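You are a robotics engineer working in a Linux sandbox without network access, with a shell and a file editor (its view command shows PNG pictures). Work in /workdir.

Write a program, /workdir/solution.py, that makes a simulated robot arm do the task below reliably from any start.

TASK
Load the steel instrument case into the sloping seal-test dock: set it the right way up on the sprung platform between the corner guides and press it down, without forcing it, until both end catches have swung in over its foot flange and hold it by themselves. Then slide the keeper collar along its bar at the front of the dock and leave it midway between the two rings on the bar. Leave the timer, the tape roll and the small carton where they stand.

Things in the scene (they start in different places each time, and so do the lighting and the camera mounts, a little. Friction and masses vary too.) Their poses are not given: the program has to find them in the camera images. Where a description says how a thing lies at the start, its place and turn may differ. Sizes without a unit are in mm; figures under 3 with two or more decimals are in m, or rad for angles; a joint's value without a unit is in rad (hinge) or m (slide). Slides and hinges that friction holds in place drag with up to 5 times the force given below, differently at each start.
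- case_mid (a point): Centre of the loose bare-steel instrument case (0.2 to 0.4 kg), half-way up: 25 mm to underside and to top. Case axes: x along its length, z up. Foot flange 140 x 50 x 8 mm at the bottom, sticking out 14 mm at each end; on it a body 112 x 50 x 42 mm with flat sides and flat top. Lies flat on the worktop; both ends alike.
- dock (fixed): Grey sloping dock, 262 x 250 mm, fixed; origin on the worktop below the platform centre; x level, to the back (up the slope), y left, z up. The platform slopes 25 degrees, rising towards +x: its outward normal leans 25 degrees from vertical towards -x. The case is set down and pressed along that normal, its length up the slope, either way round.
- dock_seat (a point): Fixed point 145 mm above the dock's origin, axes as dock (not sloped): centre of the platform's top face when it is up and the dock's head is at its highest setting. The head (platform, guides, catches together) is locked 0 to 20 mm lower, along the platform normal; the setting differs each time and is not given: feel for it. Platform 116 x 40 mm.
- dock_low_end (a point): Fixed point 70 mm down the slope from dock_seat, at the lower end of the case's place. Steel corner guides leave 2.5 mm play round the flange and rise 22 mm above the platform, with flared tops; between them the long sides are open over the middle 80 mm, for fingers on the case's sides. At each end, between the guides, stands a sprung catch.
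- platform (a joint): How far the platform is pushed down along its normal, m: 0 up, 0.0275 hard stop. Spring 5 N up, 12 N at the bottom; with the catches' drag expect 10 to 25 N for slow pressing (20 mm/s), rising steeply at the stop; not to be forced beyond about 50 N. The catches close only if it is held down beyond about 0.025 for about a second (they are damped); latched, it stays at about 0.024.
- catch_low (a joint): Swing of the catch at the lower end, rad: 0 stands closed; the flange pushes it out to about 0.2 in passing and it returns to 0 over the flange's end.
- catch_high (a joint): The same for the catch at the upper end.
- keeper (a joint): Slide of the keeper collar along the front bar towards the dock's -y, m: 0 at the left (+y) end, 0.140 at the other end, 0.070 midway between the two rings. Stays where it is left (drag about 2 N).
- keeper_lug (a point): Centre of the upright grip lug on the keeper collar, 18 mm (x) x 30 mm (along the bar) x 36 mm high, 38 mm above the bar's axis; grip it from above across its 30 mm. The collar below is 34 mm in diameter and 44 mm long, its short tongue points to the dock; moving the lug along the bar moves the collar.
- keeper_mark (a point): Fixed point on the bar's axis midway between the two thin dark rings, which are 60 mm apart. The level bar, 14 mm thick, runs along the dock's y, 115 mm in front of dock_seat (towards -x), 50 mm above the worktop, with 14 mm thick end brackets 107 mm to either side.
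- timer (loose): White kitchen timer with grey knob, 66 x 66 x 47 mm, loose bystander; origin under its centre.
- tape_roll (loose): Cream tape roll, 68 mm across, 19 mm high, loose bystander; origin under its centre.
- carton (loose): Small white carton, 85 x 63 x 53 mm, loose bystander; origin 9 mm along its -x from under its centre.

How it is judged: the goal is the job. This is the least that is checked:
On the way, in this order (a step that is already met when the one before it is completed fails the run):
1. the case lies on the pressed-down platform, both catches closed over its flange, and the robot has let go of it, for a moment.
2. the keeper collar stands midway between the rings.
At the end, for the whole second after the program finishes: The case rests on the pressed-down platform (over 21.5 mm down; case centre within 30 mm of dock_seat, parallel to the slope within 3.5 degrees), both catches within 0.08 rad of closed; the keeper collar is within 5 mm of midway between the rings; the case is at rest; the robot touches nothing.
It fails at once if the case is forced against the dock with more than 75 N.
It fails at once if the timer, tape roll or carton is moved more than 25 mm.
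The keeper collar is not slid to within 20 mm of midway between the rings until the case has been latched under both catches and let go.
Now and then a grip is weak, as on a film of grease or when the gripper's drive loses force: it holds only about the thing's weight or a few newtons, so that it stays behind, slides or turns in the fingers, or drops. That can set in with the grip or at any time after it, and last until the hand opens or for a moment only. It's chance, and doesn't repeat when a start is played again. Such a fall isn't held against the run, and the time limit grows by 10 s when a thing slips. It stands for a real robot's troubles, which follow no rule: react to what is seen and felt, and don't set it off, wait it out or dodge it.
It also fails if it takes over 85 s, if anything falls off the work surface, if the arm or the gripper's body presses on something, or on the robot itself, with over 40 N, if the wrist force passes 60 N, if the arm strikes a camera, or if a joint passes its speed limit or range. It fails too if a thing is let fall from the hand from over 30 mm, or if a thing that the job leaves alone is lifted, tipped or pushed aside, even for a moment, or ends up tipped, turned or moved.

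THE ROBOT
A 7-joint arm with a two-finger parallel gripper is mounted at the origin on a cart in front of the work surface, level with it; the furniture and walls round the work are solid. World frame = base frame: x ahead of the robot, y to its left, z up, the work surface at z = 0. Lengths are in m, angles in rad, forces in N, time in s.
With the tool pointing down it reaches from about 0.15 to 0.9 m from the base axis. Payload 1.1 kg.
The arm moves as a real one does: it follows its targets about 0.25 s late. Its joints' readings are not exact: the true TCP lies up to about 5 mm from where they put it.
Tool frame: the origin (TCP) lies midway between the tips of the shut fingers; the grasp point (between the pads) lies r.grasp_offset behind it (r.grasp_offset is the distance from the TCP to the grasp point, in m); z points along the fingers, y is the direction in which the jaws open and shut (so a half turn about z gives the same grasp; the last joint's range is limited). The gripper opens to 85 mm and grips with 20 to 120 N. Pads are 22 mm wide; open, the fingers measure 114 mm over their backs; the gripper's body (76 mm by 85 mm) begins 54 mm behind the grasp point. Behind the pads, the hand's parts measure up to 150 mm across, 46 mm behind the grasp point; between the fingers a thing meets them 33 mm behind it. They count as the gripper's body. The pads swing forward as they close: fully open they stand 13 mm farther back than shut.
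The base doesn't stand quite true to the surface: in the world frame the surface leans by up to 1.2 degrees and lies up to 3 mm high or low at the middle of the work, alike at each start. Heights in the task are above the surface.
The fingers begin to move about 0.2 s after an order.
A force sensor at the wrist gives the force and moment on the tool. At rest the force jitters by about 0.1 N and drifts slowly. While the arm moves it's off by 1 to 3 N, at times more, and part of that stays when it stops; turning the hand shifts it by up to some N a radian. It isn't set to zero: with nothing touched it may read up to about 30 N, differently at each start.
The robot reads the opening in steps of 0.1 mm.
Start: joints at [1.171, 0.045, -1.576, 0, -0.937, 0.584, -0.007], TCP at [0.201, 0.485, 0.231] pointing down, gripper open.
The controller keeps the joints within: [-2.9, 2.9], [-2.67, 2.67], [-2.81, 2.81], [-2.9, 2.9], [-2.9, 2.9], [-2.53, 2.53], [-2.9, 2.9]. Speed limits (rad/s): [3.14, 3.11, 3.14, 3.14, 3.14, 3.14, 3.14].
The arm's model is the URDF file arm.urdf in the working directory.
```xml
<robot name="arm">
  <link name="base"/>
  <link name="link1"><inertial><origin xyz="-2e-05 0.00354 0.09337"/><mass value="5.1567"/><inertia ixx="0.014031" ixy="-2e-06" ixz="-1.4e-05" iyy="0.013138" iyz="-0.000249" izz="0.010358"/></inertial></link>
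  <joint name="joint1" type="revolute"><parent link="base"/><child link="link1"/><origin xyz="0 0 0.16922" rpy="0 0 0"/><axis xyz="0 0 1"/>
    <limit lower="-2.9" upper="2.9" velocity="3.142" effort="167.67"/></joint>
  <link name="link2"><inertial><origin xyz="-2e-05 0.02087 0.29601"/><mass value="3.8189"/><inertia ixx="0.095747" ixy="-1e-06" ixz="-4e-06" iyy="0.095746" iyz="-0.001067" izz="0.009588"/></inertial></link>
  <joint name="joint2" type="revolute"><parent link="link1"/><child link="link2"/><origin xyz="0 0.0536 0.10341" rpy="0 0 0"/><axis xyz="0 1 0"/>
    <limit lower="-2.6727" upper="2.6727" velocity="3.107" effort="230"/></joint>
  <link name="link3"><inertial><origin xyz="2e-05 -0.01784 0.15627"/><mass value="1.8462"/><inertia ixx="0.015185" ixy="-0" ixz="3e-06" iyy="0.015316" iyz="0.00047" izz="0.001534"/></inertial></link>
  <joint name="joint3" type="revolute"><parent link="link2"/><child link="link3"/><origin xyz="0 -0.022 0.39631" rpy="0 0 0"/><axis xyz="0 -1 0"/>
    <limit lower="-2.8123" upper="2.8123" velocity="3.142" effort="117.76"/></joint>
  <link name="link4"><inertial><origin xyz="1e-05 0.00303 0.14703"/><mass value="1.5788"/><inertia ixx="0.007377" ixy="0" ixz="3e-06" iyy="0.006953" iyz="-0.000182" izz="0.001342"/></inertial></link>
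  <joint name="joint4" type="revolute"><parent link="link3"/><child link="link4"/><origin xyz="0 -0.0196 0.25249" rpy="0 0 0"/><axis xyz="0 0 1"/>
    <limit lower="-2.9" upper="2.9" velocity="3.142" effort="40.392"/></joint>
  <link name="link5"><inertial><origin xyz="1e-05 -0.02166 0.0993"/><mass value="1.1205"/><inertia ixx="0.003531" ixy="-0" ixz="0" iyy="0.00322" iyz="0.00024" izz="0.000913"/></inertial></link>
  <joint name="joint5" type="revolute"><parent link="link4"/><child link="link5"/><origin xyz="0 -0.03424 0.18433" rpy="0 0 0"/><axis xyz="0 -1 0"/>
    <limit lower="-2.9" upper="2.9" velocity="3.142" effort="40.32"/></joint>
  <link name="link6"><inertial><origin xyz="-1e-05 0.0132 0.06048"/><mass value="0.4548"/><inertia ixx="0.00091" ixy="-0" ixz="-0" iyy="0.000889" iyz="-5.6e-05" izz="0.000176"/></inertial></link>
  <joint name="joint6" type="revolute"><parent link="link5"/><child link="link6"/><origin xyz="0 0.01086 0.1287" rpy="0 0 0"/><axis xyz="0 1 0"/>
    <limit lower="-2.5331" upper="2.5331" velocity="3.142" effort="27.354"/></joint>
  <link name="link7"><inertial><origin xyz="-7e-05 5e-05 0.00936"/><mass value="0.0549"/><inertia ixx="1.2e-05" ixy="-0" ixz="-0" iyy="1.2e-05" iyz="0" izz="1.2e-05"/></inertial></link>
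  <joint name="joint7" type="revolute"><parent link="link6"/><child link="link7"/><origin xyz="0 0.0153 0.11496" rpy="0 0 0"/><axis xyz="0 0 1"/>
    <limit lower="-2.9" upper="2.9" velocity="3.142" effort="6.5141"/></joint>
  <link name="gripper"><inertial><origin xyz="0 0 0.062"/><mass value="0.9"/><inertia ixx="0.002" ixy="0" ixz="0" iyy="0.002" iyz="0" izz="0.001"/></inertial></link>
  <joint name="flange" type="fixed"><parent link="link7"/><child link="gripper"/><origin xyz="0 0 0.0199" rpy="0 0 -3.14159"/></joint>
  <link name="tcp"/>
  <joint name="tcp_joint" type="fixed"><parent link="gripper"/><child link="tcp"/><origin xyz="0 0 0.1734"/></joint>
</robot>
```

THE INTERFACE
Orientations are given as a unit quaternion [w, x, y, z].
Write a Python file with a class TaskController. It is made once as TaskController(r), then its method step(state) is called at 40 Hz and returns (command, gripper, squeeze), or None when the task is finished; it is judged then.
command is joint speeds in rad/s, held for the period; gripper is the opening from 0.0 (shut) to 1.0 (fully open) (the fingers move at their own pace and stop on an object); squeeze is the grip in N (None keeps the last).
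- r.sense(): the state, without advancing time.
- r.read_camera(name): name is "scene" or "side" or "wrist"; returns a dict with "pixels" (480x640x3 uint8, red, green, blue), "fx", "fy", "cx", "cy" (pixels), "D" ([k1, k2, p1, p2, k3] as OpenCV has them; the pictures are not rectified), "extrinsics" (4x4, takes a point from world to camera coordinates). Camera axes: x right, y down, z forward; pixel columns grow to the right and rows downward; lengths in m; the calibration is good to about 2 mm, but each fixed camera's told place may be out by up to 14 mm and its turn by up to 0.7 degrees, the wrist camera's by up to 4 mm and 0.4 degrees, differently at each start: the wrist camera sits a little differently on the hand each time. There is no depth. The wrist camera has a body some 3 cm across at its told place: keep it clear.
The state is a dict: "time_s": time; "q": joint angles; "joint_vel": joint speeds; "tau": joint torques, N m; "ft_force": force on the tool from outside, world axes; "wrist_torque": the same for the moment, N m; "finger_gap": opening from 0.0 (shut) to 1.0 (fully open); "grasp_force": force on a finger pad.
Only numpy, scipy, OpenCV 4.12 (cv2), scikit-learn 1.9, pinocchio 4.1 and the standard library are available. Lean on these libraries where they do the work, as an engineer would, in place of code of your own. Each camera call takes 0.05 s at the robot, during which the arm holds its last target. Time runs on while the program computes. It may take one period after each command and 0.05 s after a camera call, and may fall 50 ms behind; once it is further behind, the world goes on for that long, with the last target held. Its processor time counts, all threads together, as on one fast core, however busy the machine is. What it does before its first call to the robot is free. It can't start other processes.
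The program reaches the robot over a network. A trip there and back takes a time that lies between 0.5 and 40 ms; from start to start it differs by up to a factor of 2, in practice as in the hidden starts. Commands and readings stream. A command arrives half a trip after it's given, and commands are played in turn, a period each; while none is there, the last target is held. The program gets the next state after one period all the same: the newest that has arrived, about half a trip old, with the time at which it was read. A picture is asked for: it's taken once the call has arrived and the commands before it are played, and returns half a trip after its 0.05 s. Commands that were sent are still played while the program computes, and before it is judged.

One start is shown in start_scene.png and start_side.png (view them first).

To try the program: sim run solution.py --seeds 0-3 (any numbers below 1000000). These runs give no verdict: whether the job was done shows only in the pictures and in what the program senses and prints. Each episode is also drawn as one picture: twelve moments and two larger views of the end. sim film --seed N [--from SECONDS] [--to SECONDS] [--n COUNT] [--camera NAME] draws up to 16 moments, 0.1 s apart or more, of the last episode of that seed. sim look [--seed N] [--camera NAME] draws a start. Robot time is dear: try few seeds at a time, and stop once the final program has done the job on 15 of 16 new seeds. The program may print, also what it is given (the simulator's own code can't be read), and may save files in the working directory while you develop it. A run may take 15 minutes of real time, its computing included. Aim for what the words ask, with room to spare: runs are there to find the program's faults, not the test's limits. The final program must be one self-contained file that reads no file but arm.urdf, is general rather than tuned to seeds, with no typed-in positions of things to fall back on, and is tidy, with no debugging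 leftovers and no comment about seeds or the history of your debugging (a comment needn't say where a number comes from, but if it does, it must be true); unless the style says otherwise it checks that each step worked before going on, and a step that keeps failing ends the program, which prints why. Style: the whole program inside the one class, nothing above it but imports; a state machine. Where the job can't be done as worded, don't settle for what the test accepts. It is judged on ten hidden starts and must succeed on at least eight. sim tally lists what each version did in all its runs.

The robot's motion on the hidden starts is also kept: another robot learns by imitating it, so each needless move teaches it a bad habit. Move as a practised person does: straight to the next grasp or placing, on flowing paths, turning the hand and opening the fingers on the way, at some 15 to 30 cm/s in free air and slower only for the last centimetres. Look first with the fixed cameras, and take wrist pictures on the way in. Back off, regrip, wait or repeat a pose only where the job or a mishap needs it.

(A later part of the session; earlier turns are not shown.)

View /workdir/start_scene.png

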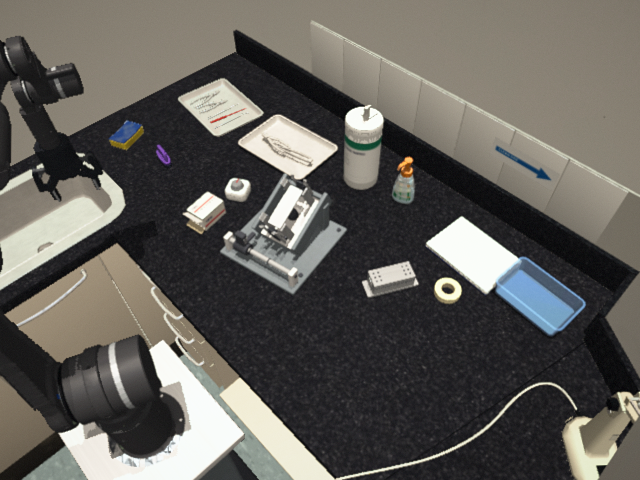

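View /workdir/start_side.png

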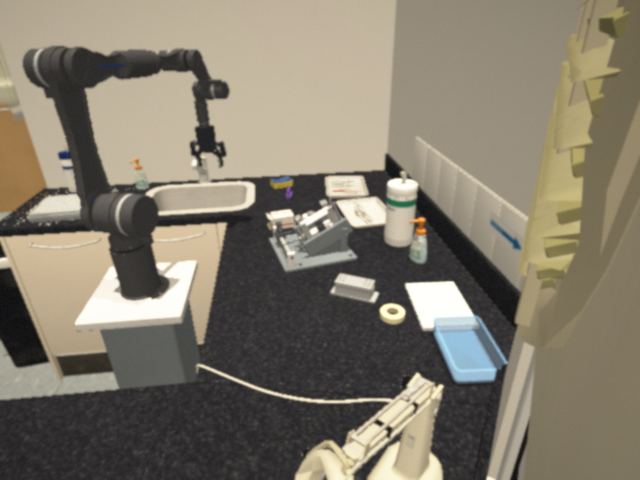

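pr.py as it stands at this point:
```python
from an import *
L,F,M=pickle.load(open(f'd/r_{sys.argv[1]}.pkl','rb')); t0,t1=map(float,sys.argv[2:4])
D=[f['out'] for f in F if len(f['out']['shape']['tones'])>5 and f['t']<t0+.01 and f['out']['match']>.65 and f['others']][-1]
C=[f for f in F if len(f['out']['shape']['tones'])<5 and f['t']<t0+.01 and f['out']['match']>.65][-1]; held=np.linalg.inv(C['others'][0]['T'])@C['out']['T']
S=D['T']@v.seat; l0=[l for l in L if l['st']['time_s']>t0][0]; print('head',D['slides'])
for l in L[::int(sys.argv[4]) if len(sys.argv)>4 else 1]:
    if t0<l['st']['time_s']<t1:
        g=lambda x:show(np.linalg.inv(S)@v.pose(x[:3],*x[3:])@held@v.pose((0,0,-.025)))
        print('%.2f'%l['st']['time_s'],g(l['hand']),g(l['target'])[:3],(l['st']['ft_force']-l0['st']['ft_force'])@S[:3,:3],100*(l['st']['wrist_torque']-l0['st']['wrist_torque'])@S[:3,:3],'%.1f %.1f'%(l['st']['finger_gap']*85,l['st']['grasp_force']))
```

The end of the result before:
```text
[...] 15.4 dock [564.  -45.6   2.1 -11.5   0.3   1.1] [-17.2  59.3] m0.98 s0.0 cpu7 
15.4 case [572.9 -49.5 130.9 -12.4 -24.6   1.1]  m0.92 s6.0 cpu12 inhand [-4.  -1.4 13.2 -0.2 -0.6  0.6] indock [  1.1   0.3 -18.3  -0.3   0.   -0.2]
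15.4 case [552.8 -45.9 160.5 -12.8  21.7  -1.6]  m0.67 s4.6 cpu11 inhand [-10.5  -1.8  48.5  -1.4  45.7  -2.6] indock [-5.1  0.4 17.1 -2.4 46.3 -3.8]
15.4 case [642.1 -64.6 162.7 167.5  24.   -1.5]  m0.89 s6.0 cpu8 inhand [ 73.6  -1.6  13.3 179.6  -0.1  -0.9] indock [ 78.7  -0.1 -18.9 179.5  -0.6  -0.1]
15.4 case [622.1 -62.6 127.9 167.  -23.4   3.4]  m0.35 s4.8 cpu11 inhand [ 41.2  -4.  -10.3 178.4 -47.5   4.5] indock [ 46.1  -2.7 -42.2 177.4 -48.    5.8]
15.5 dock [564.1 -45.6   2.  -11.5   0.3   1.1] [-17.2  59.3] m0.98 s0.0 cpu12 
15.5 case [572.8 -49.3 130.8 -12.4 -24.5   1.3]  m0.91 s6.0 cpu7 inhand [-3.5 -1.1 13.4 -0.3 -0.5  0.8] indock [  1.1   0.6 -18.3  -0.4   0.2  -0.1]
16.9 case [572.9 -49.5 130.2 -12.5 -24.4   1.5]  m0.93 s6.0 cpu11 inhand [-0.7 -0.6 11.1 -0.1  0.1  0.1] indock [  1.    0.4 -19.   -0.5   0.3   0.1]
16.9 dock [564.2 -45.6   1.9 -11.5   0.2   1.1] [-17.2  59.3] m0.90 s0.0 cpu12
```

```bash
cd /workdir && python pr.py 106522 9.2 9.75 1; echo; python pr.py 34391 7.6 12 2 | head -70
```

```bash
cd /workdir && python pr.py 44334 7.0 14 3; python pr.py 106522 16.8 17.4 2; ls -t d | head -30
```

```text
head [-0.   0.1]
9.21 [ 0.8  0.2 -4.3 -0.  -0.1  0. ] [ -0.  -0. -16.] [0. 0. 0.] [0. 0. 0.] 49.0 73.5
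9.23 [ 0.9  0.1 -5.3 -0.  -0.1  0. ] [ -0.  -0. -17.] [ 0.1 -0.2 -0.2] [-0.9  0.4  0.1] 49.0 73.5
9.26 [ 0.9  0.1 -6.3 -0.  -0.1  0. ] [ -0.  -0. -18.] [ 0.1 -0.3 -0.6] [-0.3 -0.5 -1.2] 49.0 73.5
9.28 [ 0.8  0.1 -7.3 -0.  -0.1  0. ] [ -0.  -0. -19.] [-0.2 -0.3 -0.4] [-0.3 -0.8 -0.7] 49.0 73.5
9.31 [ 0.9  0.1 -8.3 -0.  -0.1  0. ] [ -0.  -0. -20.] [ 0.  -0.3 -0.4] [-0.7 -1.2 -0.4] 49.0 73.5
9.33 [ 0.9  0.1 -9.3 -0.  -0.1  0. ] [ -0.  -0. -21.] [ 0.1 -0.1 -0.3] [-2.1  0.   0.1] 49.0 73.5
9.36 [  0.9   0.1 -10.2  -0.   -0.1   0. ] [ -0.  -0. -22.] [-3.2 -0.3 11. ] [-0.2 -9.3 -3.7] 49.0 74.5
9.38 [  0.6   0.1 -11.   -0.   -0.    0. ] [ -0.   -0.  -22.5] [-5.5 -0.3 19.2] [ -0.9 -20.3  -7.2] 49.0 75.5
9.41 [  0.3   0.  -11.7  -0.    0.   -0. ] [ -0.  -0. -23.] [-7.8 -0.6 22.3] [ -3.8   5.2 -11.5] 49.0 75.8
9.43 [  0.    0.1 -12.4  -0.    0.1  -0. ] [ -0.1  -0.  -23.5] [-8.5  0.1 21.8] [13.3 36.4 -9.1] 49.0 75.8
9.46 [ -0.3   0.1 -13.2  -0.    0.1  -0. ] [ -0.1  -0.  -24. ] [-9.   0.5 23. ] [48.2 20.7  5.8] 49.0 76.2
9.48 [ -0.5   0.  -14.   -0.    0.2  -0. ] [ -0.  -0. -14.] [-10.1   0.7  22.4] [-40.8  78.3  19.1] 49.0 76.1
9.51 [ -0.7   0.1 -14.9  -0.    0.2  -0. ] [ -0.   -0.  -13.2] [ 3.2  0.7 -0.3] [ 9.9 43.3 -4.7] 48.6 109.6
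9.53 [ -0.9  -0.  -16.2  -0.    0.2  -0. ] [ -0.   -0.  -12.4] [-5.  -0.1  0.7] [ 0.7 92.  -6.6] 48.6 108.8
9.56 [ -1.1   0.  -17.5  -0.    0.2  -0. ] [ -0.   -0.  -11.6] [-1.5 -0.8  2.7] [ 1.8 40.6  0.6] 48.6 109.1
9.58 [ -1.   -0.  -18.5  -0.    0.2  -0. ] [ -0.   -0.  -10.8] [-1.6 -0.4  3.2] [ 8.6 50.3 -3.4] 48.6 109.3
9.61 [ -1.    0.  -19.1  -0.    0.2  -0. ] [-0.  -0.  -9.9] [-1.  -0.4  3.5] [ 9.1 45.  -3.5] 48.6 109.3
9.63 [ -1.   -0.  -19.1  -0.    0.2  -0. ] [-0.   0.  -8.9] [-1.4 -0.2  4.4] [14.5 56.6 -3.7] 48.6 109.3
9.66 [ -1.   -0.  -19.1  -0.    0.2  -0. ] [-0.  -0.  -7.9] [-1.2 -0.1  4.4] [14.8 52.  -2.5] 48.6 109.3
9.68 [ -1.   -0.  -19.1  -0.    0.2  -0. ] [-0.  -0.  -6.9] [-1.5 -0.2  4. ] [13.1 63.4 -4.2] 48.6 109.3
9.71 [ -1.   -0.  -18.9  -0.    0.2  -0. ] [-0.  -0.  -5.8] [-2.3 -0.2  3.3] [13.9 82.  -5.5] 48.6 109.4
9.73 [ -1.   -0.1 -18.5  -0.    0.2  -0. ] [-0.  -0.  -4.8] [-0.5  0.3  3.7] [21.7 39.1 -6.7] 48.6 109.4

head [-0.   0.1]
7.62 [  51.1 -129.    64.7    1.5    1.6    0.7] [ 24.  -59.5  68. ] [0. 0. 0.] [0. 0. 0.] 48.8 74.6
7.67 [  47.5 -115.6   67.6    1.     1.     0.7] [ 20.  -49.3  67.8] [-0.2  0.3  1.2] [ 0.5 -1.8  0.8] 48.8 74.6
7.81 [ 35.  -83.4  71.1   0.3   0.3   0.5] [ 16.2 -39.8  67.2] [0.6 1.4 0.9] [ 7.6 -0.2  0.1] 48.8 74.6
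7.86 [ 29.6 -73.6  70.9   0.2   0.3   0.4] [ 12.5 -30.9  66.2] [1.4 1.2 0.5] [11.1  5.3  1.1] 48.8 74.7
7.91 [ 25.7 -65.6  70.8   0.2   0.3   0.4] [  9.2 -22.6  64.7] [1.1 1.4 0.5] [ 6.8  2.7 -0.2] 48.8 74.7
7.96 [ 22.7 -58.6  71.    0.    0.3   0.3] [  6.1 -15.1  62.6] [0.1 1.1 0.1] [-0.8 -2.2  0.7] 48.8 74.6
8.01 [ 20.1 -51.6  71.   -0.1   0.2   0.3] [ 3.8 -6.4 60.9] [0.1 1.1 0.9] [-1.8 -2.3  0.3] 48.8 74.6
8.13 [ 13.3 -32.9  69.6  -0.2   0.2   0.3] [ 2.3  2.  58.7] [0.1 2.3 1.8] [ 6.3 -1.5 -0.1] 48.8 74.6
8.18 [ 10.6 -26.3  68.4  -0.1   0.2   0.3] [ 1.6  6.8 54.2] [0.8 2.1 1.5] [8.  0.4 0.8] 48.8 74.7
8.23 [  8.5 -20.9  67.1  -0.2   0.2   0.3] [ 1.7  8.5 49.2] [0.6 1.  0.7] [0.4 1.1 0.8] 48.8 74.6
8.28 [  7.1 -15.3  65.6  -0.2   0.2   0.3] [ 1.9  9.4 44.6] [0.3 0.6 1.1] [-2.5  0.4  0.6] 48.8 74.6
8.33 [ 6.2 -9.3 63.5 -0.3  0.1  0.3] [ 2.2  9.3 40.5] [-0.2  1.5  1.2] [ 5.  -3.7 -0.1] 48.8 74.6
8.46 [ 3.4  1.2 54.8 -0.4  0.1  0.2] [ 2.5  8.8 37.1] [0.6 1.1 1.2] [5.6 0.2 0.5] 48.8 74.7
8.51 [ 2.4  3.3 50.9 -0.4  0.1  0.1] [ 2.8  8.5 34.2] [0.7 1.2 0.5] [ 5.3 -0.7 -0.2] 48.8 74.7
8.56 [ 2.   5.  47.7 -0.4  0.1  0.1] [ 2.9  8.3 32.5] [-0.   1.3  0.3] [3.4 2.4 0.2] 48.8 74.7
8.61 [ 2.5  6.7 45.3 -0.4  0.   0.2] [ 3.2  8.  30.5] [0.  1.4 0.7] [1.  0.6 0.4] 48.8 74.6
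8.66 [ 3.2  8.7 43.4 -0.4 -0.1  0.4] [ 3.2  8.  28.5] [0.2 1.7 0.5] [ 2.5 -0.5 -0.1] 48.8 74.6
8.71 [ 4.3 10.4 41.8 -0.4 -0.2  0.6] [ 3.2  8.  26.5] [0.7 2.  0.7] [ 3.4 -3.   1.1] 48.8 74.6
8.76 [ 5.2 11.1 39.9 -0.4 -0.4  0.8] [ 3.2  8.  24.5] [0.9 1.5 1. ] [ 5.7 -4.1  2.4] 48.8 74.6
8.81 [ 5.5 11.  37.7 -0.4 -0.4  0.9] [ 3.3  8.1 22.5] [0.4 1.3 0.4] [ 2.3 -5.5  0.7] 48.8 74.6
8.86 [ 5.3 10.4 35.1 -0.4 -0.4  0.8] [ 3.3  8.1 20.5] [0.6 0.8 0.9] [ 0.1 -2.1  0.7] 48.8 74.6
8.91 [ 4.8  9.7 32.5 -0.4 -0.4  0.8] [ 3.3  8.1 18.5] [0.4 1.  0.9] [-1.4 -0.5  1.7] 48.8 74.6
8.96 [ 4.5  9.3 29.9 -0.4 -0.3  0.8] [ 3.3  8.1 16.5] [0.5 1.2 0.8] [ 0.3 -1.1  1.3] 48.8 74.6
9.01 [ 4.4  9.  27.5 -0.4 -0.3  0.8] [ 3.3  8.1 14.5] [0.6 1.2 0.5] [-0.3 -2.6  1. ] 48.8 74.6
9.06 [ 4.3  8.9 25.3 -0.4 -0.3  0.8] [ 3.3  8.2 12.5] [0.9 0.9 0.7] [-0.3 -2.6  1.1] 48.8 74.6
9.11 [ 4.3  8.8 23.1 -0.4 -0.3  0.8] [ 3.3  8.2 10.5] [1.  1.4 0.4] [-0.7 -0.7  0.9] 48.8 74.6
9.16 [ 4.2  8.7 21.  -0.4 -0.3  0.8] [3.3 8.2 8.5] [0.9 1.4 0.6] [-1.4 -1.7  0.6] 48.8 74.6
9.21 [ 4.2  8.7 18.8 -0.4 -0.3  0.8] [3.4 8.2 6.5] [0.6 1.1 0.7] [ 0.6 -2.2  0.5] 48.8 74.6
9.26 [ 4.2  8.6 16.8 -0.4 -0.3  0.8] [3.4 8.3 4.5] [0.8 1.3 0.6] [-0.5 -2.4  1. ] 48.8 74.6
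9.31 [ 4.1  8.6 14.7 -0.4 -0.3  0.8] [3.4 8.3 2.5] [0.9 1.2 0.4] [-0.  -1.5  1.7] 48.8 74.6
9.36 [ 4.1  8.6 12.7 -0.4 -0.3  0.8] [3.4 8.3 0.5] [0.8 1.5 0.5] [-0.  -3.2  0.1] 48.8 74.6
9.41 [ 4.1  8.6 10.6 -0.4 -0.3  0.8] [ 3.4  8.3 -1.5] [0.4 1.2 0.7] [ 0.1 -2.6  1.4] 48.8 74.6
9.46 [ 4.1  8.6  8.6 -0.4 -0.3  0.8] [ 3.4  8.3 -3.5] [0.3 1.2 0.5] [ 0.6 -2.5  1.1] 48.8 74.6
9.51 [ 4.1  8.6  6.6 -0.4 -0.3  0.8] [ 3.4  8.4 -5.5] [0.6 1.2 0.9] [-0.3 -1.8  0.9] 48.8 74.6
9.56 [ 4.1  8.7  4.6 -0.4 -0.3  0.8] [ 3.4  8.4 -7.5] [0.6 0.9 0.8] [-0.2 -2.5  2.4] 48.8 74.6
9.61 [ 4.1  8.7  2.6 -0.4 -0.3  0.8] [ 3.5  8.4 -9.5] [0.2 0.9 0.5] [-0.7 -1.5  0.7] 48.8 74.6
9.66 [ 4.1  8.7  0.6 -0.4 -0.3  0.8] [  3.5   8.4 -11.5] [0.2 1.1 0.7] [-0.3 -1.7  0.4] 48.8 74.6
9.71 [ 3.9  8.1 -1.4 -0.3 -0.3  0.7] [  3.5   8.5 -13.5] [ 0.7 -1.1  2.5] [-42.2   7.1  13.5] 48.8 74.7
9.76 [ 4.1  7.7 -3.2 -0.3 -0.3  0.6] [  3.5   8.5 -15. ] [ 1.5 -3.4 18.5] [-46.7  80.6  22.6] 48.8 76.7
9.81 [ 4.7  7.8 -4.3 -0.3 -0.3  0.6] [  3.5   8.5 -16. ] [ 3.3 -3.9 24. ] [-45.3  80.1  25.6] 48.9 77.4
9.86 [ 4.7  7.7 -6.4 -0.3 -0.3  0.6] [  3.5   8.5 -17. ] [ 1.4 -1.4  2.7] [-67.9   0.4  20.3] 48.8 74.8
9.91 [ 4.3  7.4 -9.  -0.3 -0.3  0.6] [  3.5   8.5 -18.5] [ 1.3 -1.4  1.5] [-58.9  -6.1  17.6] 48.8 74.9
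9.96 [  3.8   7.4 -11.3  -0.3  -0.2   0.6] [  3.5   8.5 -20.5] [ 1.8 -1.9  1.9] [-65.8 -15.2  21.5] 48.8 74.8
10.01 [  3.8   7.5 -13.1  -0.3  -0.2   0.6] [  3.5   8.5 -22.5] [ 1.8 -2.   1.8] [-72.8 -14.1  22.2] 48.8 74.8
10.06 [  3.9   7.5 -14.3  -0.3  -0.2   0.6] [  3.6   8.5 -24.5] [ 1.4 -3.1  6.3] [-84.6   2.   27.8] 48.8 75.4
10.11 [  4.    7.5 -15.6  -0.3  -0.2   0.6] [  3.6   8.5 -26.5] [ 0.8 -4.4  7.7] [-98.1   6.2  31.4] 48.8 75.5
10.16 [  4.2   7.6 -16.9  -0.3  -0.3   0.6] [  3.6   8.5 -27.5] [-0.1 -4.9  8.8] [-100.4   19.7   33.5] 48.8 75.6
10.21 [  4.2   7.6 -18.5  -0.3  -0.2   0.6] [  3.6   8.4 -28.5] [ 0.  -4.8  9.6] [-102.1   18.4   35.3] 48.8 75.8
10.26 [  4.2   7.6 -20.2  -0.3  -0.2   0.6] [  3.6   8.4 -29.5] [ 0.  -4.8 10.6] [-101.6   20.6   35.8] 48.8 75.9
10.39 [  4.2   7.6 -24.3  -0.3  -0.2   0.6] [  4.    8.4 -30.4] [-0.6 -4.7 11.8] [-98.5  24.4  36.2] 48.8 76.1
10.44 [  4.3   7.6 -25.4  -0.3  -0.2   0.6] [  4.    8.4 -31.4] [-0.4 -4.8 12. ] [-95.9  25.4  37.3] 48.8 76.1
10.49 [  4.3   7.6 -26.4  -0.4  -0.3   0.6] [  4.1   8.3 -32.4] [-0.5 -4.8 12.5] [-100.7   30.3   41.7] 48.8 76.1
10.54 [  4.6   7.5 -27.2  -0.5  -0.4   0.6] [  4.1   8.3 -33.4] [-1.5 -3.5 12.6] [-73.8  57.1  31.4] 48.8 76.2
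10.59 [  5.    7.4 -28.1  -0.5  -0.6   0.7] [  4.1   8.3 -34.4] [-1.3 -2.5 13. ] [-59.9  70.8  26. ] 48.8 76.3
10.64 [  5.2   7.4 -29.   -0.6  -0.7   0.7] [  4.1   8.3 -35.4] [-1.2 -1.9  9.7] [-44.4  74.1  22. ] 48.8 75.9
10.69 [  5.3   7.4 -30.   -0.6  -0.8   0.7] [  4.1   8.3 -36.4] [-0.8 -1.9  9.8] [-41.4  75.1  20.4] 48.8 75.9
10.74 [  5.3   7.4 -31.   -0.6  -0.8   0.7] [  4.1   8.3 -37.4] [-0.8 -2.1 10.2] [-42.5  75.7  21.9] 48.8 75.9
10.79 [  5.3   7.4 -31.9  -0.6  -0.9   0.7] [  4.1   8.3 -38.4] [-0.6 -2.4 10.5] [-50.   72.5  23.2] 48.8 75.9
10.84 [  5.3   7.4 -32.7  -0.6  -0.9   0.7] [  4.1   8.3 -39.4] [-0.1 -2.9 11.2] [-58.4  68.   24.4] 48.8 75.9
10.89 [  5.3   7.5 -33.6  -0.6  -0.9   0.7] [  4.1   8.3 -40.4] [ 0.2 -3.6 11.2] [-68.5  60.   27.6] 48.8 76.0
10.94 [  5.3   7.5 -34.5  -0.5  -1.    0.7] [  4.1   8.2 -41.4] [ 0.6 -4.4 11.7] [-80.8  49.7  28.9] 48.8 76.1
10.99 [  5.3   7.6 -35.3  -0.5  -1.    0.6] [  4.1   8.2 -42. ] [ 0.7 -4.6 11.9] [-88.4  47.7  31.7] 48.8 76.1
11.04 [  5.3   7.6 -36.2  -0.5  -1.    0.6] [  4.1   8.2 -42.2] [ 0.7 -4.8 11.8] [-91.   46.4  29.8] 48.8 76.1
11.09 [  5.3   7.6 -37.2  -0.5  -1.    0.6] [  4.1   8.1 -42.4] [ 0.5 -4.9 12.3] [-86.6  53.7  34. ] 48.8 76.1
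11.14 [  5.2   7.6 -38.1  -0.5  -1.    0.6] [  4.1   8.  -42.6] [ 0.9 -5.  12.4] [-89.8  47.1  30.9] 48.8 76.1
11.19 [  5.2   7.6 -38.9  -0.5  -1.    0.6] [  4.1   8.  -42.8] [ 1.  -4.7 12.5] [-84.9  50.3  31.8] 48.8 76.2
11.24 [  5.2   7.6 -39.6  -0.5  -1.    0.6] [  4.1   7.9 -43. ] [ 1.1 -4.8 12.7] [-84.4  50.6  30.1] 48.8 76.1
11.29 [  5.2   7.6 -40.1  -0.5  -1.    0.6] [  4.1   7.9 -43.1] [ 1.  -5.  12.7] [-83.1  53.2  30.8] 48.8 76.2
11.34 [  5.3   7.6 -40.4  -0.5  -1.    0.7] [  4.1   7.8 -43.3] [ 0.9 -5.  12.8] [-80.7  54.8  31.7] 48.8 76.2
Exception ignored on flushing sys.stdout:
BrokenPipeError: [Errno 32] Broken pipe
```

```text
head [-0.   0.1]
7.08 [ 3.9 -1.7 45.7 -0.2 -0.3 -0.1] [ 0.2  0.  26.1] [-0.4 -0.5  0. ] [-3.2  4.7  0.3] 48.9 75.6
7.15 [ 2.6 -1.  39.7 -0.1 -0.2 -0.1] [-0.   0.  23.1] [ 0.4 -0.8  0.3] [-5.1  4.6 -0.3] 48.9 75.6
7.22 [ 1.9 -0.3 34.5 -0.1 -0.2 -0. ] [-0.   0.  20.1] [-0.4 -0.7  0.2] [-3.5  3.5 -0.8] 48.9 75.6
7.30 [ 1.3  0.3 30.3 -0.  -0.1 -0. ] [-0.   0.  17.1] [-0.1 -0.9  0.5] [-4.8  2.9 -1.3] 48.9 75.6
7.38 [ 1.1  1.  26.8  0.  -0.1  0. ] [-0.   0.  14.1] [-0.5 -0.6  0.6] [-3.6  4.4 -0.8] 48.9 75.6
7.45 [ 1.   1.2 23.6  0.  -0.1  0. ] [-0.   0.  11.1] [-0.3 -1.   0.3] [-4.6  3.3 -0.5] 48.9 75.6
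7.53 [ 0.9  1.1 20.4  0.  -0.1  0. ] [-0.   0.   8.1] [ 0.1 -0.6  0.5] [-4.   2.2 -1. ] 48.9 75.6
7.60 [ 0.9  0.9 17.2  0.  -0.1  0. ] [-0.   0.   5.1] [-0.1 -0.9  0.6] [-3.7  4.1 -0.8] 48.9 75.6
7.67 [ 0.9  0.7 14.1  0.  -0.1  0. ] [-0.   0.   2.1] [-0.1 -1.   0.3] [-3.7  3.7 -0.2] 48.9 75.6
7.75 [ 0.8  0.6 11.  -0.  -0.1  0.1] [-0.   0.  -0.9] [-0.6 -0.8 -0. ] [-4.4  4.4 -1.1] 48.9 75.6
7.83 [ 0.8  0.5  8.  -0.  -0.1  0.1] [-0.   0.  -3.9] [-0.6 -1.2  0.7] [-2.8  2.6 -0.5] 48.9 75.6
7.90 [ 0.8  0.4  4.9  0.  -0.1  0. ] [-0.   0.  -6.9] [-0.8 -1.3  0.7] [-3.8  2.6 -0.9] 48.9 75.6
7.97 [ 0.8  0.2  1.9  0.  -0.1  0. ] [-0.   0.  -9.9] [-0.5 -0.9  0.7] [-4.1  3.2 -0.6] 48.9 75.6
8.05 [ 0.9  0.2 -1.1  0.  -0.1  0. ] [ -0.    0.  -12.9] [-0.3 -0.6  0.6] [-4.3  4.5 -1.2] 48.9 75.6
8.12 [ 0.7  0.1 -4.1  0.  -0.1  0. ] [ -0.    0.  -15.9] [-0.9 -0.5  1.8] [-3.4 17.2 -0.9] 48.9 75.6
8.20 [ 0.2  0.  -7.   0.   0.  -0. ] [ -0.    0.  -18.9] [-3.6 -0.8  9.3] [ 6.9 59.3 -1.8] 48.9 76.3
8.28 [-0.8 -0.1 -9.5  0.   0.2 -0. ] [ -0.1   0.  -20.4] [-8.1 -0.8 16.5] [ 10.1 100.6  -1.6] 48.9 77.2
8.35 [ -2.2  -0.3 -12.1  -0.    0.4  -0.1] [ -0.    0.  -12.1] [-11.5  -0.5  21.6] [ 11.7 135.2  -1.4] 48.9 77.8
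8.43 [ -3.6  -0.5 -14.8  -0.    0.6  -0.1] [-0.   0.  -9.5] [-12.6  -1.4  28.2] [  8.9 127.8  -8.5] 48.7 104.2
8.50 [ -3.6  -0.5 -15.5  -0.    0.6  -0.1] [-0.   0.  -6.5] [-11.8  -1.7  24.7] [ -7.1 113.  -14.3] 48.7 104.7
8.57 [ -3.6  -0.5 -15.5  -0.    0.6  -0.1] [-0.   0.  -3.1] [-10.6  -1.3  16.5] [ -0.3  95.8 -14.8] 48.6 103.7
8.65 [ -3.5  -0.7 -15.    0.1   0.6  -0.1] [-0.1  0.   0.6] [-7.4  1.3 11.8] [ 54.5  62.7 -25.8] 48.6 102.9
8.72 [ -3.4  -1.  -13.1   0.2   0.9  -0.2] [-0.2  0.   3.5] [-4.3  0.5  6.5] [32.8 26.5 -8.3] 48.6 102.4
8.80 [-2.7 -1.3 -9.1  0.2  1.5 -0.2] [-0.4  0.   5.2] [-2.2 -1.   5.3] [ 3.  10.9  0.8] 48.6 102.5
8.88 [-0.7 -1.4 -4.2  0.2  2.2 -0.2] [-0.7  0.   7.1] [-1.5 -1.3  4.4] [ 0.7  2.3 -0.4] 48.6 102.6
8.95 [ 0.1 -1.2 -0.2  0.1  3.4 -0.1] [-1.   0.   9.1] [-1.3 -1.   0.6] [-3.4  2.  -1.3] 48.6 103.3
9.03 [ 0.7 -1.   2.4  0.   4.8 -0.1] [-1.4  0.  11.3] [-0.9 -1.2  0.5] [-2.3 -2.  -0.3] 48.6 103.3
9.10 [ 0.7 -1.2  4.4  0.   6.4 -0.1] [-2.   0.  13.5] [-0.5 -1.   0.4] [-2.9 -8.3 -0.7] 48.6 103.3
9.18 [ 0.4 -1.3  6.4 -0.   8.2 -0.2] [-2.6  0.  15.9] [-0.4 -0.8 -0.2] [ -4.2 -11.2  -0.9] 48.6 103.3
9.25 [ 0.1 -1.4  8.5 -0.  10.  -0.2] [-3.2  0.  18.2] [-0.3 -0.4  0.1] [ -3.  -14.5  -1.5] 48.6 103.3
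9.32 [-0.3 -1.4 10.5 -0.  11.9 -0.2] [-3.8  0.  20.4] [-0.1 -0.6  0.1] [ -2.7 -18.2  -0.2] 48.6 103.3
9.40 [-0.7 -1.4 12.7 -0.  13.8 -0.2] [-4.5  0.  22.5] [-0.2 -0.6  0.6] [ -2.8 -21.6  -2.7] 48.6 103.3
9.47 [-1.2 -1.4 14.8 -0.1 15.6 -0.2] [-5.1  0.  24.4] [ 0.1 -0.7  0.1] [ -2.6 -25.   -1.1] 48.6 103.3
9.55 [-1.7 -1.4 17.  -0.1 17.3 -0.2] [-5.5  0.  25.9] [-0.1 -0.8 -0.2] [ -3.8 -28.4  -1.9] 48.6 103.3
9.62 [-2.2 -1.3 19.  -0.1 18.9 -0.2] [-5.9  0.  27. ] [-0.3 -1.1  0.6] [ -2.7 -33.   -1.6] 48.6 103.3
9.70 [-2.7 -1.3 20.9 -0.1 20.3 -0.2] [-6.   0.  27.5] [ 0.4 -1.2  0.1] [ -3.4 -36.7  -1.5] 48.6 103.3
9.78 [-3.6 -1.1 22.8 -0.1 21.5 -0.1] [-6.1  0.  25.5] [-0.4 -1.2  0.2] [ -3.2 -36.5  -0.9] 48.6 103.3
9.85 [-4.2 -0.7 24.6 -0.  22.4 -0.1] [-6.1  0.  22.5] [-0.3 -0.7  0.3] [ -3.1 -37.8  -2.6] 48.6 103.3
9.93 [-4.3 -0.4 25.4 -0.  23.  -0. ] [-6.1  0.  19.5] [-0.4 -1.1  0.5] [ -3.1 -40.2  -1.6] 48.6 103.3
10.00 [-4.4 -0.2 25.  -0.  23.4 -0. ] [-6.1  0.  16.5] [-0.4 -0.8  0.9] [ -3.8 -38.6  -0.7] 48.6 103.3
10.07 [-4.9 -0.1 23.5 -0.  23.6 -0. ] [-6.1  0.  13.5] [-0.2 -1.   0.6] [ -2.5 -42.   -1.6] 48.6 103.4
10.15 [-5.4 -0.2 21.6  0.  23.8 -0. ] [-6.1  0.  10.5] [ 1.8 -0.7  4.3] [ -0.8 -85.7  -1.7] 48.6 103.6
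10.22 [-5.3 -0.1 19.8  0.  23.9 -0. ] [-6.1  0.   9. ] [ 1.6 -1.   5.5] [ -3.  -72.4  -2.1] 48.6 103.6
10.30 [-5.3 -0.1 17.2  0.  24.  -0. ] [-6.1  0.   7.5] [ 2.5 -0.9  5.5] [ -0.7 -89.3  -2.4] 48.6 103.7
10.44 [-5.4 -0.1 12.5  0.  24.  -0. ] [-5.9  0.1  5.5] [ 1.9 -0.9  6.9] [ -4.9 -77.7  -1.5] 48.6 103.8
10.52 [-5.3 -0.1 10.7 -0.  24.  -0. ] [-5.9  0.1  4. ] [ 1.3 -0.9  7. ] [ -9.8 -63.6  -1.2] 48.6 103.8
10.59 [-4.4  0.1  9.6 -0.  23.8  0. ] [-5.9  0.1  2.5] [ 0.8 -1.1  7.4] [ -9.9 -56.2  -0.2] 48.6 103.9
10.67 [-2.9  0.5  8.6 -0.  23.6  0.1] [-5.9  0.1  1. ] [ 0.5 -0.8  8.3] [-11.8 -32.9  -1.2] 48.6 104.0
10.74 [-3.   0.5  7.2 -0.  23.5  0.1] [-5.9  0.1 -0.5] [ 0.9 -1.   9. ] [-12.6 -44.4   0.4] 48.6 104.1
10.82 [-3.4  0.5  5.7 -0.  23.5  0.1] [-5.9  0.1 -2. ] [ 0.4 -1.2 11.8] [ -9.8 -33.3   0.9] 48.6 104.3
10.89 [-3.9  0.5  4.5 -0.  23.6  0.1] [-5.9  0.1 -3.5] [-0.5 -1.  13.3] [ -9.1 -15.3   0.6] 48.6 104.4
10.97 [-4.4  0.5  3.2 -0.  23.6  0.1] [-5.9  0.1 -5. ] [-1.3 -0.8 14.1] [-9.5  1.1  0.3] 48.6 104.5
11.04 [-4.6  0.5  1.8 -0.  23.6  0.1] [-5.9  0.1 -6.1] [ 1.4 -1.2  8.7] [-13.3 -61.1   0.5] 48.6 104.6
11.12 [-3.8  0.7 -0.2 -0.  23.5  0.1] [-5.9  0.1 -6.2] [-0.2 -0.6 10.4] [ -3.3 -43.5  -0.1] 48.6 104.5
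11.19 [-2.8  0.9 -2.  -0.  23.4  0.2] [-5.9  0.1 -6.4] [ 1.8 -0.9 10.1] [ -9.  -65.   -0.6] 48.6 104.5
11.27 [-2.8  0.8 -3.1 -0.  23.3  0.2] [-5.9  0.1 -6.6] [ 1.7 -0.6 10.2] [ -5.3 -65.1  -1.5] 48.6 104.5
11.34 [-2.8  0.8 -3.7 -0.  23.3  0.2] [-5.9  0.1 -6.8] [ 1.5 -0.7 10.4] [ -5.  -64.3  -1.5] 48.6 104.5
11.42 [-2.8  0.9 -4.1 -0.  23.4  0.2] [-5.9  0.1 -6.9] [ 1.8 -0.6 10.5] [ -6.3 -62.4  -0.8] 48.6 104.5
11.49 [-2.8  0.8 -4.4 -0.  23.3  0.2] [-5.6  0.1 -8.2] [ 1.5 -0.8 10.6] [ -5.3 -61.1  -0.3] 48.6 104.5
11.57 [-2.8  0.9 -4.7 -0.  23.3  0.2] [ -5.    0.1 -10. ] [ 1.2 -0.9 10.6] [ -7.1 -53.5  -0.2] 48.6 104.5
11.64 [-2.4  1.  -5.7 -0.  23.2  0.2] [ -4.5   0.1 -11.7] [ 1.9 -1.2 11.3] [-19.8 -64.8   0.6] 48.6 104.4
11.72 [-2.6  1.2 -8.3 -0.1 22.8  0.3] [ -4.1   0.1 -13.3] [ 3.2 -0.8 19. ] [-21.9 -79.8   2.2] 48.6 105.5
11.79 [-1.7  1.3 -9.5 -0.2 22.1  0.3] [ -3.6   0.1 -14.7] [ 3.2 -0.6 19.2] [ -8.1 -74.5   1.1] 48.6 106.0
11.87 [ -1.2   1.  -10.8  -0.2  21.2   0.3] [ -3.2   0.1 -16. ] [ 3.  -0.5 19.3] [ -0.3 -72.    1.7] 48.6 105.8
11.94 [ -0.9   0.9 -12.1  -0.3  20.3   0.3] [ -2.8   0.1 -17.3] [ 2.7 -0.6 20.5] [ -5.6 -67.1   0.5] 48.6 105.8
12.02 [ -0.5   0.7 -13.4  -0.3  19.3   0.3] [ -2.4   0.1 -18.5] [ 1.9 -0.6 20.5] [ -8.1 -65.3   0.9] 48.6 105.8
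12.09 [ -0.2   0.7 -14.7  -0.3  18.2   0.3] [ -2.    0.1 -19.7] [ 1.5 -0.6 20.9] [ -8.3 -62.   -0.2] 48.6 105.8
12.17 [  0.1   0.6 -16.   -0.3  17.2   0.3] [ -1.7   0.1 -20.8] [ 1.2 -0.3 20.5] [-10.  -57.5   0.5] 48.6 105.8
12.24 [  0.4   0.6 -17.2  -0.3  16.1   0.3] [ -1.4   0.1 -22. ] [ 1.2 -1.  20.8] [ -9.  -55.2  -0.2] 48.6 105.8
12.32 [  0.6   0.6 -18.4  -0.3  15.1   0.3] [ -1.1   0.1 -23. ] [ 0.7 -0.7 21.5] [ -7.7 -51.5  -0. ] 48.6 105.7
12.39 [  0.8   0.5 -19.6  -0.3  14.    0.3] [ -0.9   0.1 -24.1] [ 0.2 -0.6 21.7] [ -6.7 -48.4  -0.5] 48.6 105.7
12.47 [  0.9   0.5 -20.8  -0.3  13.    0.3] [ -0.6   0.1 -25.1] [-0.3 -1.2 21.6] [ -6.2 -44.2  -0.9] 48.6 105.7
12.54 [  0.9   0.5 -21.9  -0.3  12.    0.3] [ -0.4   0.1 -26.1] [-1.1 -0.6 22.1] [  1.8 -34.4   1. ] 48.6 105.7
12.62 [  0.9   0.5 -23.   -0.3  10.9   0.2] [ -0.2   0.1 -27. ] [-1.3 -1.1 22.4] [ -3.3 -27.4   0.6] 48.6 105.7
12.69 [  0.9   0.4 -24.   -0.3   9.9   0.2] [ -0.1   0.1 -28. ] [-1.7 -0.5 23.6] [  4.4 -13.2   4.5] 48.6 105.8
12.77 [  0.9   0.4 -25.   -0.3   8.8   0.2] [  0.    0.1 -28.9] [-1.9 -0.1 23. ] [  6.3 -11.    4.5] 48.6 105.8
12.84 [  0.9   0.4 -26.1  -0.3   7.8   0.2] [  0.2   0.1 -29.8] [-2.3  0.5 23. ] [ 9.2 -7.1  5.6] 48.6 105.8
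12.92 [  0.9   0.4 -27.1  -0.3   6.7   0.2] [  0.2   0.1 -30.7] [-3.3  0.1 22.7] [12.6 -1.   7.2] 48.6 105.9
12.99 [  0.8   0.3 -28.3  -0.4   5.7   0.2] [  0.3   0.1 -31.6] [-3.5 -0.  21.7] [ 17.4 -14.4   6.5] 48.6 105.7
13.07 [  0.9   0.3 -29.4  -0.4   4.6   0.2] [  0.3   0.1 -32.5] [-3.5  0.3 20.2] [ 20.7 -16.1   7. ] 48.6 105.7
13.14 [  1.    0.2 -30.4  -0.4   3.5   0.2] [  0.3   0.1 -33.2] [-3.2  0.3 19.8] [ 21.6 -18.5   6.6] 48.6 105.6
13.22 [  1.    0.2 -31.5  -0.4   2.4   0.2] [  0.3   0.1 -33.2] [-3.5  0.1 18.7] [ 25.4 -28.9   4.2] 48.6 105.6
13.29 [  1.1   0.1 -32.4  -0.4   1.4   0.2] [  0.3   0.1 -33.3] [-2.6  0.5 17.3] [ 27.3 -38.6   4.2] 48.6 105.4
13.37 [  1.2   0.1 -33.   -0.3   0.7   0.2] [  0.3   0.1 -33.5] [-2.3 -0.3 18. ] [ 30.7 -39.6   1.3] 48.6 105.5
13.44 [  1.3   0.2 -33.1  -0.3   0.3   0.2] [  0.3   0.1 -33.5] [-2.  -0.7 20.4] [31.6  0.1  2.2] 48.6 105.8
13.52 [  1.4   0.2 -33.1  -0.3   0.1   0.2] [  0.3   0.1 -33.5] [-2.  -0.7 23.3] [32.1 27.4  6.7] 48.6 106.1
13.59 [  1.5   0.1 -33.1  -0.3  -0.    0.2] [  0.3   0.1 -33.4] [-2.3 -0.9 24.8] [33.2 44.5  8.8] 48.6 106.2
13.67 [  1.5   0.1 -33.1  -0.3  -0.1   0.2] [  0.3   0.1 -33.3] [-2.1 -0.7 25.4] [33.1 53.7  9.4] 48.6 106.3
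13.74 [  1.5   0.1 -33.1  -0.3  -0.1   0.2] [  0.3   0.1 -33.2] [-2.2 -0.7 25.4] [33.1 57.6  9.6] 48.6 106.4
13.82 [  1.5   0.2 -33.1  -0.4  -0.2   0.2] [  0.3   0.1 -33. ] [-1.9 -0.7 25. ] [32.8 58.3 11.2] 48.6 106.4
13.89 [  1.5   0.2 -33.1  -0.3  -0.2   0.2] [  0.3   0.1 -32.9] [-1.8 -0.7 24.1] [33.7 56.8  9.3] 48.6 106.3
13.97 [  1.5   0.2 -33.1  -0.3  -0.2   0.2] [  0.3   0.1 -32.9] [-1.5 -0.6 23.3] [33.4 52.7 11.5] 48.6 106.3
head [-0.   0.1]
16.84 [ -1.7   0.3 -41.5  -0.7  -0.3   0.7] [ -2.3   0.2 -42.8] [-2.7  0.5  3.7] [-0.1 54.7  5.7] 49.0 75.0
16.89 [ -1.7   0.3 -41.6  -0.7  -0.3   0.7] [ -2.5  -0.2 -43.9] [-1.6 -0.2  6.7] [-8.2 39.   2.1] 49.0 75.1
17.02 [ -1.7   0.3 -41.6  -0.7  -0.3   0.7] [ -2.5  -0.2 -45.9] [-1.6 -0.2  6.7] [-7.2 39.4  2.4] 49.0 75.1
17.07 [ -1.7   0.3 -41.6  -0.7  -0.3   0.7] [ -2.5  -0.2 -47.9] [-1.6 -0.2  6.8] [-8.  40.3  2.4] 49.0 75.1
17.12 [ -1.7   0.3 -41.8  -0.7  -0.3   0.8] [ -2.5  -0.2 -49.9] [-1.9 -0.7  7.4] [-21.3  49.9  -1.4] 49.0 75.1
17.17 [ -1.7   0.3 -42.3  -0.6  -0.4   0.8] [ -2.5  -0.2 -51.9] [-1.2 -1.1  7.2] [-32.5  45.7  -2.4] 49.0 75.1
17.22 [ -1.8   0.4 -43.3  -0.6  -0.5   0.8] [ -2.5  -0.2 -53.9] [-1.3 -1.   7.7] [-35.9  53.8   1.2] 49.0 75.1
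17.27 [ -1.8   0.6 -44.6  -0.5  -0.5   0.8] [ -2.5  -0.2 -54.9] [-1.  -1.   7.7] [-38.2  56.4   2.4] 49.0 75.2
r_106522.pkl
r_44334.pkl
r_34391.pkl
r_18891.pkl
r_988737.pkl
r_977755.pkl
r_962800.pkl
r_919224.pkl
r_911479.pkl
r_895851.pkl
r_10.pkl
r_9.pkl
r_8.pkl
r_7.pkl
r_6.pkl
r_5.pkl
r_4.pkl
r_3.pkl
r_2.pkl
r_1.pkl
r_0.pkl
survey0.pkl
p_0.pkl
```

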